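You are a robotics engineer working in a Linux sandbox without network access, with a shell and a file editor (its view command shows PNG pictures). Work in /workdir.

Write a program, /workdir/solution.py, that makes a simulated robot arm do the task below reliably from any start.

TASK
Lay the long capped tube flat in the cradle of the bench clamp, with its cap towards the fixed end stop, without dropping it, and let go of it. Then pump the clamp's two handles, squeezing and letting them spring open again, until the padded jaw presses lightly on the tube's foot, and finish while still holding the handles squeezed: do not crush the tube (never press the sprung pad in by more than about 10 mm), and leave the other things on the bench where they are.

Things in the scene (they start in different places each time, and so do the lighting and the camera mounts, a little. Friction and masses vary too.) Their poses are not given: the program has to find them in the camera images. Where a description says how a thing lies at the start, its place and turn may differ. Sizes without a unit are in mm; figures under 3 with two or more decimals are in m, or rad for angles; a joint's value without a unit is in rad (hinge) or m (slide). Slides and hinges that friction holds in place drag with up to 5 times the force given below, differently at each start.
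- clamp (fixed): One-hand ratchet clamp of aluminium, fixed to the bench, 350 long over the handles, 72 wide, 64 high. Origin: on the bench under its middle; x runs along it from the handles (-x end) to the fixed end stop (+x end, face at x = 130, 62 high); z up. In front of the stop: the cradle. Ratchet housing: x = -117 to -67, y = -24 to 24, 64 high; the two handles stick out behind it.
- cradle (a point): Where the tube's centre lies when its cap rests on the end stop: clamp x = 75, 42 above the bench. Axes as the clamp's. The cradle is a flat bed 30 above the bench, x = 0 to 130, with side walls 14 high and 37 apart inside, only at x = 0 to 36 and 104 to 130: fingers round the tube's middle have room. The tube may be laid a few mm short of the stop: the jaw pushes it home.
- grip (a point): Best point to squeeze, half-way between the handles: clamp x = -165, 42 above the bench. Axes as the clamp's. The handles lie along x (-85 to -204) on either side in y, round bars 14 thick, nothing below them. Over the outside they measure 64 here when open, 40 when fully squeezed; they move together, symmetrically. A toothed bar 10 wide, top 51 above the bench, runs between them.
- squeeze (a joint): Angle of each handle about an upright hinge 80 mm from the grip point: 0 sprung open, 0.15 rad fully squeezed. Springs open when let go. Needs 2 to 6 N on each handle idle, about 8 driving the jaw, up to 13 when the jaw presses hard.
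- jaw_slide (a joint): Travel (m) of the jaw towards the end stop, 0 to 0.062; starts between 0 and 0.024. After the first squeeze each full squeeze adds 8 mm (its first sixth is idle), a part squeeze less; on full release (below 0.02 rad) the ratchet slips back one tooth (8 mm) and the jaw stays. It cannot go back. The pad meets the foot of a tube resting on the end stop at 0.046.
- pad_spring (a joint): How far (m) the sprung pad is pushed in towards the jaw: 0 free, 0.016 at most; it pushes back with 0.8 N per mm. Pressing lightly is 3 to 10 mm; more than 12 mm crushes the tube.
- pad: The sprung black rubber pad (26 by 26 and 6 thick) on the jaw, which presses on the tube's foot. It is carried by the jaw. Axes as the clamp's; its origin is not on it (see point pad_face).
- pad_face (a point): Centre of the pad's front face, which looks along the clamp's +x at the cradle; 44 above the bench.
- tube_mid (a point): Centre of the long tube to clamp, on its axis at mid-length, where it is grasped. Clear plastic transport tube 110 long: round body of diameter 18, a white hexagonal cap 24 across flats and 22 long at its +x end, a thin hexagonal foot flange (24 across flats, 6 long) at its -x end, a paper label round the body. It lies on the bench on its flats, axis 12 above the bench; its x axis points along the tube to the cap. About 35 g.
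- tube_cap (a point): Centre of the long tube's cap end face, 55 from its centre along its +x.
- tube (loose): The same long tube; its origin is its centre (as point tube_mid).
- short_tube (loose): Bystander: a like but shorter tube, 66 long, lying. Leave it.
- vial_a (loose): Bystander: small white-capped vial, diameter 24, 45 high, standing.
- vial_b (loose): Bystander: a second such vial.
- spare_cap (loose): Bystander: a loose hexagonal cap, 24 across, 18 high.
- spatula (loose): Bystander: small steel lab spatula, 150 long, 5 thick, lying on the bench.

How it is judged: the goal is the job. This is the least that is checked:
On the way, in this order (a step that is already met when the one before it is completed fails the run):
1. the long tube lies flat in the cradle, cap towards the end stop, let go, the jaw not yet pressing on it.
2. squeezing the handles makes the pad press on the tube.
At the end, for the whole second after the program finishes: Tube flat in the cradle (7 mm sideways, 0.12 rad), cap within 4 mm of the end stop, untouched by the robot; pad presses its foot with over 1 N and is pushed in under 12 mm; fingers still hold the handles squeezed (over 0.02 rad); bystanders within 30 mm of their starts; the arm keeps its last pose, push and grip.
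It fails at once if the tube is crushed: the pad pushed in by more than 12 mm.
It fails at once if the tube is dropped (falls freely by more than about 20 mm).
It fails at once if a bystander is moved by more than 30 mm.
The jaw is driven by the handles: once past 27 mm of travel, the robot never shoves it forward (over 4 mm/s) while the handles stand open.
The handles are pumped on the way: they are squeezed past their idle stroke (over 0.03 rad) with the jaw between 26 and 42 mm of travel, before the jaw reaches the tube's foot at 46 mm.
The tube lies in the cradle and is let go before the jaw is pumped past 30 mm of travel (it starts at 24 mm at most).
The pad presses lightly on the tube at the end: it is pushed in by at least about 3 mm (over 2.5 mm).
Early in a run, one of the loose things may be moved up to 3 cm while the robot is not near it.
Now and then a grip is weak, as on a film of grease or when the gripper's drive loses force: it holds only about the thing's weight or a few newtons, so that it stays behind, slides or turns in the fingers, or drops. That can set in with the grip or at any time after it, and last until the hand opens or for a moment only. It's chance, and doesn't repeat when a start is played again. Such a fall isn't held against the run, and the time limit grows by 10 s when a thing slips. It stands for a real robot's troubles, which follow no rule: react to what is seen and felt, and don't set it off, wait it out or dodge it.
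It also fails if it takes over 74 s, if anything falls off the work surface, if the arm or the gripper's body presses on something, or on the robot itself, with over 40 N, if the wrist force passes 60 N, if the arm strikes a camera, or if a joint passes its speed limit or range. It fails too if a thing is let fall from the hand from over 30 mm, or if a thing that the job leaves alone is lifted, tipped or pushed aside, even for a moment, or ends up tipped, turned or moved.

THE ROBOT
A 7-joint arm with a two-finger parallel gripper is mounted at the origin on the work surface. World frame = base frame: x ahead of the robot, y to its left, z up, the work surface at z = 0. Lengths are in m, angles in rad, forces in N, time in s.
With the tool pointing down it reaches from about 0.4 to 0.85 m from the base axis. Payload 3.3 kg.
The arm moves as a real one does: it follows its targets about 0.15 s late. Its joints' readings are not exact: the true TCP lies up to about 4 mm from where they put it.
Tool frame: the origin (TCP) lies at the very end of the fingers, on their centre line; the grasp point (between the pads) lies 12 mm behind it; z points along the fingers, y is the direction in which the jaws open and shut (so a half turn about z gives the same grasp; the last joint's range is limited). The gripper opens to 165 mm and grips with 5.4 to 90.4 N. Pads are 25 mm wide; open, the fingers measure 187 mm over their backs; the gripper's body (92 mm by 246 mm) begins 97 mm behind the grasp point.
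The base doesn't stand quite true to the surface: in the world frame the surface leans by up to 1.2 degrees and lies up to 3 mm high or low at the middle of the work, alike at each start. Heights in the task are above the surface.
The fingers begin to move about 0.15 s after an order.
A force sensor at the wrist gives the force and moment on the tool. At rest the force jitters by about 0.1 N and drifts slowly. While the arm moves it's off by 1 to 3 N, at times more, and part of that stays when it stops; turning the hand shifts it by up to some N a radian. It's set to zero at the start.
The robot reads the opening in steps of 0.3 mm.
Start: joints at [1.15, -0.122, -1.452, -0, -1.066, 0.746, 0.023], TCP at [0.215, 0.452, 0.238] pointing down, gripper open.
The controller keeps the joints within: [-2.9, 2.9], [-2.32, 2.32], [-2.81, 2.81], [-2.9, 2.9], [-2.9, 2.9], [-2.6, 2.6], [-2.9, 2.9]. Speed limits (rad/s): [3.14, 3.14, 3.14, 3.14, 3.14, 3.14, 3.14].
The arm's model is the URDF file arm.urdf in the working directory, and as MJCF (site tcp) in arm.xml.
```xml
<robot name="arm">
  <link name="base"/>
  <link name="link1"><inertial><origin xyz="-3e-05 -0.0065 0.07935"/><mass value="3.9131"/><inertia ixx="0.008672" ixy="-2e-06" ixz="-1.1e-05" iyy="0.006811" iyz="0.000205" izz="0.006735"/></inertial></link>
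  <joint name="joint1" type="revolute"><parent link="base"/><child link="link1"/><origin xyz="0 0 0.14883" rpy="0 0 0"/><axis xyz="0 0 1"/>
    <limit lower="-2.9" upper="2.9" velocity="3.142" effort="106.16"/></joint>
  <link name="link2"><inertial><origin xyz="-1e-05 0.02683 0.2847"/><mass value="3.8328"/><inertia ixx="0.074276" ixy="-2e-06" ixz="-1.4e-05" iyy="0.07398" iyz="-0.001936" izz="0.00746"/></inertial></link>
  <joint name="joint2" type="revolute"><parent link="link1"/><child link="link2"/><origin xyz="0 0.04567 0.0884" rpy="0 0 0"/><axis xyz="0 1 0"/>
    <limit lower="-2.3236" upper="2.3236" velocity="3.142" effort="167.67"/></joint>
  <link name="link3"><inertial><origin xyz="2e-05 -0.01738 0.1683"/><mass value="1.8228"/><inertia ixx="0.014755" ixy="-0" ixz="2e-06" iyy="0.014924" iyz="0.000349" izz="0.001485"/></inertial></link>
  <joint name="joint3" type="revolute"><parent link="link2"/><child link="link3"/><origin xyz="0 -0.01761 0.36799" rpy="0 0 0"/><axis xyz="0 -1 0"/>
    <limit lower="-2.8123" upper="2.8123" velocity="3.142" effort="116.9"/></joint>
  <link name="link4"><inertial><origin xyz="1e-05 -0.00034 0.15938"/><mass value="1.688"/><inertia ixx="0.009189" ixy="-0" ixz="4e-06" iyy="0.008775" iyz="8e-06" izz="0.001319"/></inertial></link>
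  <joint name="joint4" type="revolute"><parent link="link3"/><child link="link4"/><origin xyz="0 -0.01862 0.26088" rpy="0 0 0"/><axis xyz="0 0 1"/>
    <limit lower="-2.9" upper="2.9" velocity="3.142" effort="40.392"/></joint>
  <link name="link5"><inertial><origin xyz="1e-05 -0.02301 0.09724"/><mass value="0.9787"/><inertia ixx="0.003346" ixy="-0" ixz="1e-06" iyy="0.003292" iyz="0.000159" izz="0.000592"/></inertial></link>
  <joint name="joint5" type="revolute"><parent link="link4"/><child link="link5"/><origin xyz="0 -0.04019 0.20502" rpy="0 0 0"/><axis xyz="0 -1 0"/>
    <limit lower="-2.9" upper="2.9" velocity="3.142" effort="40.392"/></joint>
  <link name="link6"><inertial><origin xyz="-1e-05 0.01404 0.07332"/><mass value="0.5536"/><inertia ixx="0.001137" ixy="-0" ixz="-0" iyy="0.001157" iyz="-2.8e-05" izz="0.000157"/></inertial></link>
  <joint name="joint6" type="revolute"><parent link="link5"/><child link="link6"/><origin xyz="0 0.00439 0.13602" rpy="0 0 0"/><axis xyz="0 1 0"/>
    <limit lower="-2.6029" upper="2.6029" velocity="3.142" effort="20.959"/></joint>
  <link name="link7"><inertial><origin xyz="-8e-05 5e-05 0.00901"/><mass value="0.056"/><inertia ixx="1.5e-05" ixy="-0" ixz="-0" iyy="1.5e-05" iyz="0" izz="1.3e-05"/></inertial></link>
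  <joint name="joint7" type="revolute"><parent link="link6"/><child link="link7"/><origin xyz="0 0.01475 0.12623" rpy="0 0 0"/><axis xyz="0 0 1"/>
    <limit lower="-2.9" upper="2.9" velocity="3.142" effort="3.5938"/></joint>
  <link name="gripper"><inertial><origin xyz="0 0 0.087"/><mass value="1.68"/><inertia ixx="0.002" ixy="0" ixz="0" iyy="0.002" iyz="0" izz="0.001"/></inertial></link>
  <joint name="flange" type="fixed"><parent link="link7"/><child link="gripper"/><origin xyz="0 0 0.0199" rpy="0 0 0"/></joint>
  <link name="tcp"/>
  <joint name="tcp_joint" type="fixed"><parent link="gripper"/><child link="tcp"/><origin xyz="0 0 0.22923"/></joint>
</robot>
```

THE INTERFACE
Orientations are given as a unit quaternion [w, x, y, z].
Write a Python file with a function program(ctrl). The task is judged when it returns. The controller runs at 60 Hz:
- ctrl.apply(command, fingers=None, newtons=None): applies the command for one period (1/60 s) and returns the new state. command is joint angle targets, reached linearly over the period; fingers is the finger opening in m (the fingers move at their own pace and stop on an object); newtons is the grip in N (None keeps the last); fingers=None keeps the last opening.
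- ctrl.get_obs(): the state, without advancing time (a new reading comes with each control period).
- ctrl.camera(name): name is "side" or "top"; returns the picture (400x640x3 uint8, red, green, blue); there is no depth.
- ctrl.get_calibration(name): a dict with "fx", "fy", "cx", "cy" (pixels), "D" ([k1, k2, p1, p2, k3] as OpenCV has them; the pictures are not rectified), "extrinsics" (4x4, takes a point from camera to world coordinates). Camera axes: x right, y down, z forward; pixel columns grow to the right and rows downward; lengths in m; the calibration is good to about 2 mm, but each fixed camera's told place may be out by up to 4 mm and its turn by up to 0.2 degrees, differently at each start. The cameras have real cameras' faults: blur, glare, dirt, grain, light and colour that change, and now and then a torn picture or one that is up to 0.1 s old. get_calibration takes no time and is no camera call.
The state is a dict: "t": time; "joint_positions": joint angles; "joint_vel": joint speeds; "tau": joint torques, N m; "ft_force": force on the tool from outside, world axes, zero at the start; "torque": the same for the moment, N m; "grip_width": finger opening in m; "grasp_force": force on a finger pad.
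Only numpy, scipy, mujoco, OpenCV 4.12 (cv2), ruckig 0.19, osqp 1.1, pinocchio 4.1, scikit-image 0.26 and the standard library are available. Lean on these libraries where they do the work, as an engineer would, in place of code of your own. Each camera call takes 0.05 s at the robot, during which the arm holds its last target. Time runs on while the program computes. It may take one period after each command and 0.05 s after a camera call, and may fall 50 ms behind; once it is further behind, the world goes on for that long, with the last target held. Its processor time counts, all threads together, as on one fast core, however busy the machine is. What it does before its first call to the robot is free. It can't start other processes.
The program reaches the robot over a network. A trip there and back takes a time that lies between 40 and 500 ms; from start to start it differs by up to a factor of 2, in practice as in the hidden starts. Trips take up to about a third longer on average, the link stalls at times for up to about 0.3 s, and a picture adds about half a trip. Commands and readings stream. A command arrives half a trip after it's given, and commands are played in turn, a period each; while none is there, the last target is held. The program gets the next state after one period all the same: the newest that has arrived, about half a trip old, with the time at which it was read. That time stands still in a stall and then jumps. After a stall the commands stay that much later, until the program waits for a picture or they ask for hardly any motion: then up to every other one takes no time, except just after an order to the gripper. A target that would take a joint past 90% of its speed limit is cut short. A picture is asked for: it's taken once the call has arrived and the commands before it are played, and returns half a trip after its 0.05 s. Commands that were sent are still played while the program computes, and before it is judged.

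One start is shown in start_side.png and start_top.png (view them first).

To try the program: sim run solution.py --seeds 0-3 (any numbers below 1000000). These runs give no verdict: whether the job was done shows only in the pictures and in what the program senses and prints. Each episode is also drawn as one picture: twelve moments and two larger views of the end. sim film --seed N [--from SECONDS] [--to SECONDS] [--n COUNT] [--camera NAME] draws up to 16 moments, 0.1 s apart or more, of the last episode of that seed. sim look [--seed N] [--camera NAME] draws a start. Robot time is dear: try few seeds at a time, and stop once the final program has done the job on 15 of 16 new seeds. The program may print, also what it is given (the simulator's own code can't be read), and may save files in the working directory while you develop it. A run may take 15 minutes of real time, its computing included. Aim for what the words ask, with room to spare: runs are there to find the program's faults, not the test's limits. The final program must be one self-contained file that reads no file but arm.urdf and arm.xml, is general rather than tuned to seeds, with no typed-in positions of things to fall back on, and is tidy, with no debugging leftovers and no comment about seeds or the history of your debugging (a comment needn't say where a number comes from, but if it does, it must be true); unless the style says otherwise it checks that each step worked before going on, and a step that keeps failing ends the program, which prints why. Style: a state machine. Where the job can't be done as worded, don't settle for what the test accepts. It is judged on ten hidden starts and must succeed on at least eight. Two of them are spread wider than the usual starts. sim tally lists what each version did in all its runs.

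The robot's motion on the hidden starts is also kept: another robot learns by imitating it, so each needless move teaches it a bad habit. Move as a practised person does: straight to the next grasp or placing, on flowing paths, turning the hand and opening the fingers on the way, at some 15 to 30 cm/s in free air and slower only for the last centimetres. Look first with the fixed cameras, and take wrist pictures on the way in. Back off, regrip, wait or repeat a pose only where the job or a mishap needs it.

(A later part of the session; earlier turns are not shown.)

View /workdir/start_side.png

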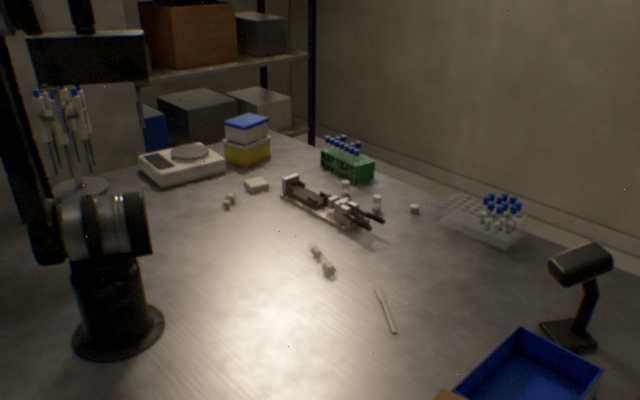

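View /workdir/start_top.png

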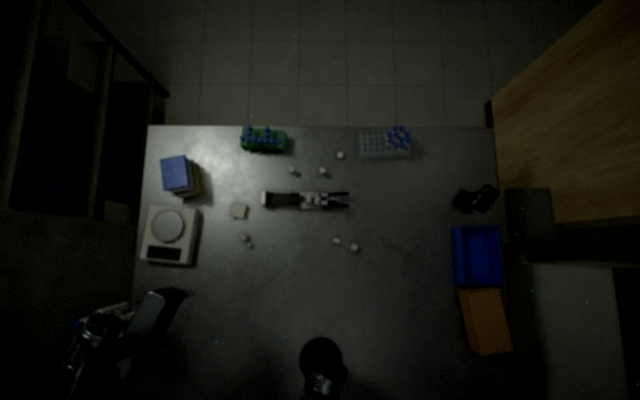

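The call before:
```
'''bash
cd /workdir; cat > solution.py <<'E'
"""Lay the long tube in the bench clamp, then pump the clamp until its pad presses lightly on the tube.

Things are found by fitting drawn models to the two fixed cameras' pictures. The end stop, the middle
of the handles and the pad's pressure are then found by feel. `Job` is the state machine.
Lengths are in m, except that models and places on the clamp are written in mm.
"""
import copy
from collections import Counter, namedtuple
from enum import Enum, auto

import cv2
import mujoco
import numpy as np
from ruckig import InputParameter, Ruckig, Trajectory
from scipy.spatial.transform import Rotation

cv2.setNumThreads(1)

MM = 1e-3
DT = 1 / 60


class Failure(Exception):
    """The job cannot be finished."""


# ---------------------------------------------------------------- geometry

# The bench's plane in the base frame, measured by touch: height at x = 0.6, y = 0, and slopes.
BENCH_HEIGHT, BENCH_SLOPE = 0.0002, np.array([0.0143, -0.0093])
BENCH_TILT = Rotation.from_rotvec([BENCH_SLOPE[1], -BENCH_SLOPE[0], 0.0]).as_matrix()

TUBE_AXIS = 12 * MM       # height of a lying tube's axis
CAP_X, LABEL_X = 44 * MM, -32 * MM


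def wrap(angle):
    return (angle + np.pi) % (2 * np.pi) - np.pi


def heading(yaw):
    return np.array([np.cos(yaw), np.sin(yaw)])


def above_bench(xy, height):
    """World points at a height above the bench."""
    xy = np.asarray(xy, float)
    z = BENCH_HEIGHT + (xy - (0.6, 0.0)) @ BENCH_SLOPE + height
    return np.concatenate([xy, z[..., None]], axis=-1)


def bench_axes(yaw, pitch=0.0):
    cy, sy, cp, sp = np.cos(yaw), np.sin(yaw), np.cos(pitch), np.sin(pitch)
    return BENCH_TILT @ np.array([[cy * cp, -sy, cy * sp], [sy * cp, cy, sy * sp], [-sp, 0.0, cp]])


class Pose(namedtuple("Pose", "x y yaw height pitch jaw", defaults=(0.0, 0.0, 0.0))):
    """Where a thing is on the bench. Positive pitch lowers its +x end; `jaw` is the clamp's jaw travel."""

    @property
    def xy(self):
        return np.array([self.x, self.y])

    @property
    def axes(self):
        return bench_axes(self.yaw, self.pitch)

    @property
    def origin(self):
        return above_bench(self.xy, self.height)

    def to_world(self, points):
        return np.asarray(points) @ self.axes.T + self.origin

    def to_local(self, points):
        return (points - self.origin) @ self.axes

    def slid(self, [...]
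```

```text
s00 C 1.32 [642.6 -56.6  79.   21.2] rep [ 5.8  2.4 -0. ] sh [-0.6 -0.1 -0.7  0.3] | T 0.94 fl 0.71 ot 0.22 [553. 156.  52.] rep [ 5.   2.9 -0.1] sh [-0.8  1.   0.  -1.1] 0.68 0.65
s01 C 1.15 [657.3 128.4 100.4   7. ] rep [-1.4 -2.8 -0. ] sh [ 2.4 -0.2 -0.1  0.4] | T 0.79 fl 0.55 ot 0.35 [520. 122.   8.] rep [-1.8 -2.3  0. ] sh [ 0.   1.1 -0.2 -0.4] 0.57 0.59
s02 C 1.13 [700.1  20.2  80.3  15.6] rep [-0.   1.3  0.1] sh [-0.5 -0.5  0.5 -0.4] | T 0.66 fl 0.44 ot 0.44 [475.  65.  59.] rep [-0.7  1.2  0.3] sh [-0.1 -0.   0.1  0.1] 1.30 0.72
s03 C 1.19 [631.7  34.8  92.1   2.5] rep [-3.8 -0.5  0. ] sh [2.1 2.1 2.3 0. ] | T 0.82 fl 0.69 ot 0.39 [494. -29. 221.] rep [-3.1 -0.3  0.1] sh [ 0.2  0.3 -0.   0.1] 0.58 0.57
s04 C 1.30 [605.4 -67.3  80.3  14.3] rep [-1.1 -0.2  0. ] sh [-1.3  1.7  0.1  1.7] | T 0.93 fl 0.66 ot 0.35 [506.  19.  97.] rep [-1.3  0.   0. ] sh [-0.3 -0.5  0.4 -0.3] 0.81 0.61
s05 C 1.26 [584.  117.1  85.    0.3] rep [-0.7  1.8  0.1] sh [ 1.9 -2.2  1.3 -0.3] | T 0.83 fl 0.52 ot 0.11 [421.  92. 325.] rep [-0.4  1.9 -0. ] sh [-0.2  0.9  0.  -0.5] 0.56 0.62
s06 C 1.26 [693.6  91.   87.2  23.9] rep [ 0.2 -1.7  0. ] sh [ 1.1 -1.7  1.   0.4] | T 0.50 fl 0.46 ot 0.37 [537.  35.  33.] rep [ 0.1 -1.8 -0. ] sh [ 0.1  0.2 -0.2 -0. ] 0.60 0.65
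s07 C 1.27 [616.  138.1  84.1   7.3] rep [-1.3  1.   0. ] sh [-0.1 -0.   0.5 -1. ] | T 0.73 fl 0.55 ot 0.29 [ 505. -159.  122.] rep [-0.9  1.1  0. ] sh [-0.   2.  -0.5 -0. ] 0.78 0.81
s08 C 1.25 [672.4  13.   96.1  21.4] rep [ 2.4  0.4 -0. ] sh [-0.7  1.7  0.1  1.6] | T 0.84 fl 0.46 ot 0.34 [498. 110. 264.] rep [ 2.1 -0.4 -0.1] sh [-0.8  0.4  0.3 -0.4] 0.59 0.58
s09 C 1.14 [582.2 -88.4  95.7  19. ] rep [ 2.3 -0.5 -0.1] sh [-2.3 -0.2 -0.  -0.1] | T 0.60 fl 0.26 ot 0.31 [489. 169. 264.] rep [ 3.1 -0.5  0. ] sh [-0.7  0.8  0.5 -0.7] 0.66 0.61
s10 C 1.18 [ 599.5 -104.4   82.3   13.7] rep [-0.1  0.6  0. ] sh [-1.  -2.2 -0.1  0.5] | T 0.76 fl 0.43 ot 0.37 [464. 149. 191.] rep [ 0.2 -1.7  0.1] sh [-0.9  0.8  0.  -0.7] 0.72 0.59
s11 C 1.13 [614.8 -36.6  79.2   3.4] rep [ 0.8 -0.8 -0.1] sh [ 0.4 -0.5 -0.1  0.3] | T 0.49 fl 0.38 ot 0.25 [420. 280.  50.] rep [ 0.3 -1.8 -1.1] sh [-0.7  2.8 -0.6 -0.5] 0.58 0.56
s12 C 1.36 [654.6  72.2  82.8  10.1] rep [ 1.6 -0.6 -0.1] sh [-0.7  0.9  1.9  0.6] | T 0.84 fl 0.55 ot 0.36 [534. 134. 164.] rep [ 1.4 -0.6 -0.2] sh [-0.1  0.6 -0.4 -0.2] 0.55 0.60
s13 C 1.15 [629.8 -37.9  84.4   1.1] rep [ 0.7  1.1 -0. ] sh [ 1.1  0.   1.3 -0.1] | T 0.44 fl 0.31 ot 0.25 [494.  49. 207.] rep [0.4 1.3 0.1] sh [-0.5  1.1 -0.1 -0.6] 0.57 0.57
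s14 C 1.13 [664.8  44.9  98.6  14.7] rep [0.9 0.3 0.1] sh [ 1.3  1.3  0.2 -0. ] | T 0.92 fl 0.57 ot 0.37 [517. 128.  11.] rep [ 0.8 -0.8  0. ] sh [-0.3 -0.5 -0.6  0.4] 0.56 0.58
s15 C 1.18 [642.8   5.3  79.4  14. ] rep [ 0.9 -1.7 -0. ] sh [-0.7  0.9 -0.2  1. ] | T 0.76 fl 0.39 ot 0.25 [546. 145. 224.] rep [ 1.3 -1.4 -0.1] sh [-0.3  0.9 -0.1  0.5] 0.57 0.57
s16 C 1.51 [ 589.4 -101.8   86.5   14.6] rep [2.1 4.3 0.1] sh [0.  0.6 1.1 1.3] | T 1.05 fl 0.71 ot 0.36 [523. 217. 103.] rep [ 1.9  5.7 -0. ] sh [-0.3 -1.3  0.2  0.2] 0.69 0.60
s17 C 1.17 [637.2  36.2  86.5   8. ] rep [-3.7 -0.5  0.2] sh [ 2.4  0.5  0.9 -0.5] | T 0.79 fl 0.47 ot 0.27 [468.  37. 336.] rep [-3.6 -0.4  0.1] sh [ 0.3 -0.8  0.   0.3] 0.57 0.60
s18 C 1.33 [661.2  71.9  80.4  22.1] rep [-0.2  1.1  0. ] sh [ 0.2 -1.9  0.7 -0.1] | T 0.72 fl 0.51 ot 0.25 [493. 115. -10.] rep [-0.4  1.   0. ] sh [-0.4  0.7  0.1 -0.2] 0.56 0.68
s19 C 1.48 [631.   58.2  79.8   5.3] rep [ 0.7 -0.5  0. ] sh [-1.3  0.6  0.1  1.4] | T 0.98 fl 0.67 ot 0.37 [540. 178.  56.] rep [ 0.8 -0.3  0. ] sh [ 0.4 -0.4  0.3  0.3] 0.65 0.58
s20 C 1.21 [654.6 -93.7  89.9   9.5] rep [ 1.3 -0.9 -0.2] sh [-1.4  1.2  0.   0.8] | T 0.86 fl 0.51 ot 0.26 [ 442. -108.  211.] rep [ 0.4  0.4 -0. ] sh [0.1 0.4 0.1 0. ] 0.59 0.64
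s21 C 1.20 [645.9  -2.2  80.6  15.6] rep [1.8 2.3 0.1] sh [ 0.7  2.2 -0.9 -0.9] | T 0.73 fl 0.46 ot 0.32 [489. -35. 308.] rep [ 1.3  2.4 -0.2] sh [ 0.3  2.5 -0.2 -0.1] 0.59 0.59
s22 C 1.22 [690.3  89.6  93.7  12.2] rep [ 0.6 -1.  -0.1] sh [0.2 0.4 0.7 0.1] | T 0.42 fl 0.30 ot 0.20 [469. 141. 245.] rep [ 0.1 -1.5 -0.2] sh [ 0.1 -0.3 -0.   0. ] 0.63 0.63
s23 C 1.11 [663.2 -63.2  80.9  15. ] rep [-3.7 -1.7  0.1] sh [ 1.2  1.9  1.4 -0.7] | T 0.71 fl 0.44 ot 0.34 [447.  39.  97.] rep [-5.3 -3.  -0. ] sh [ 0.3 -0.8 -0.2  0.1] 0.58 0.64
```

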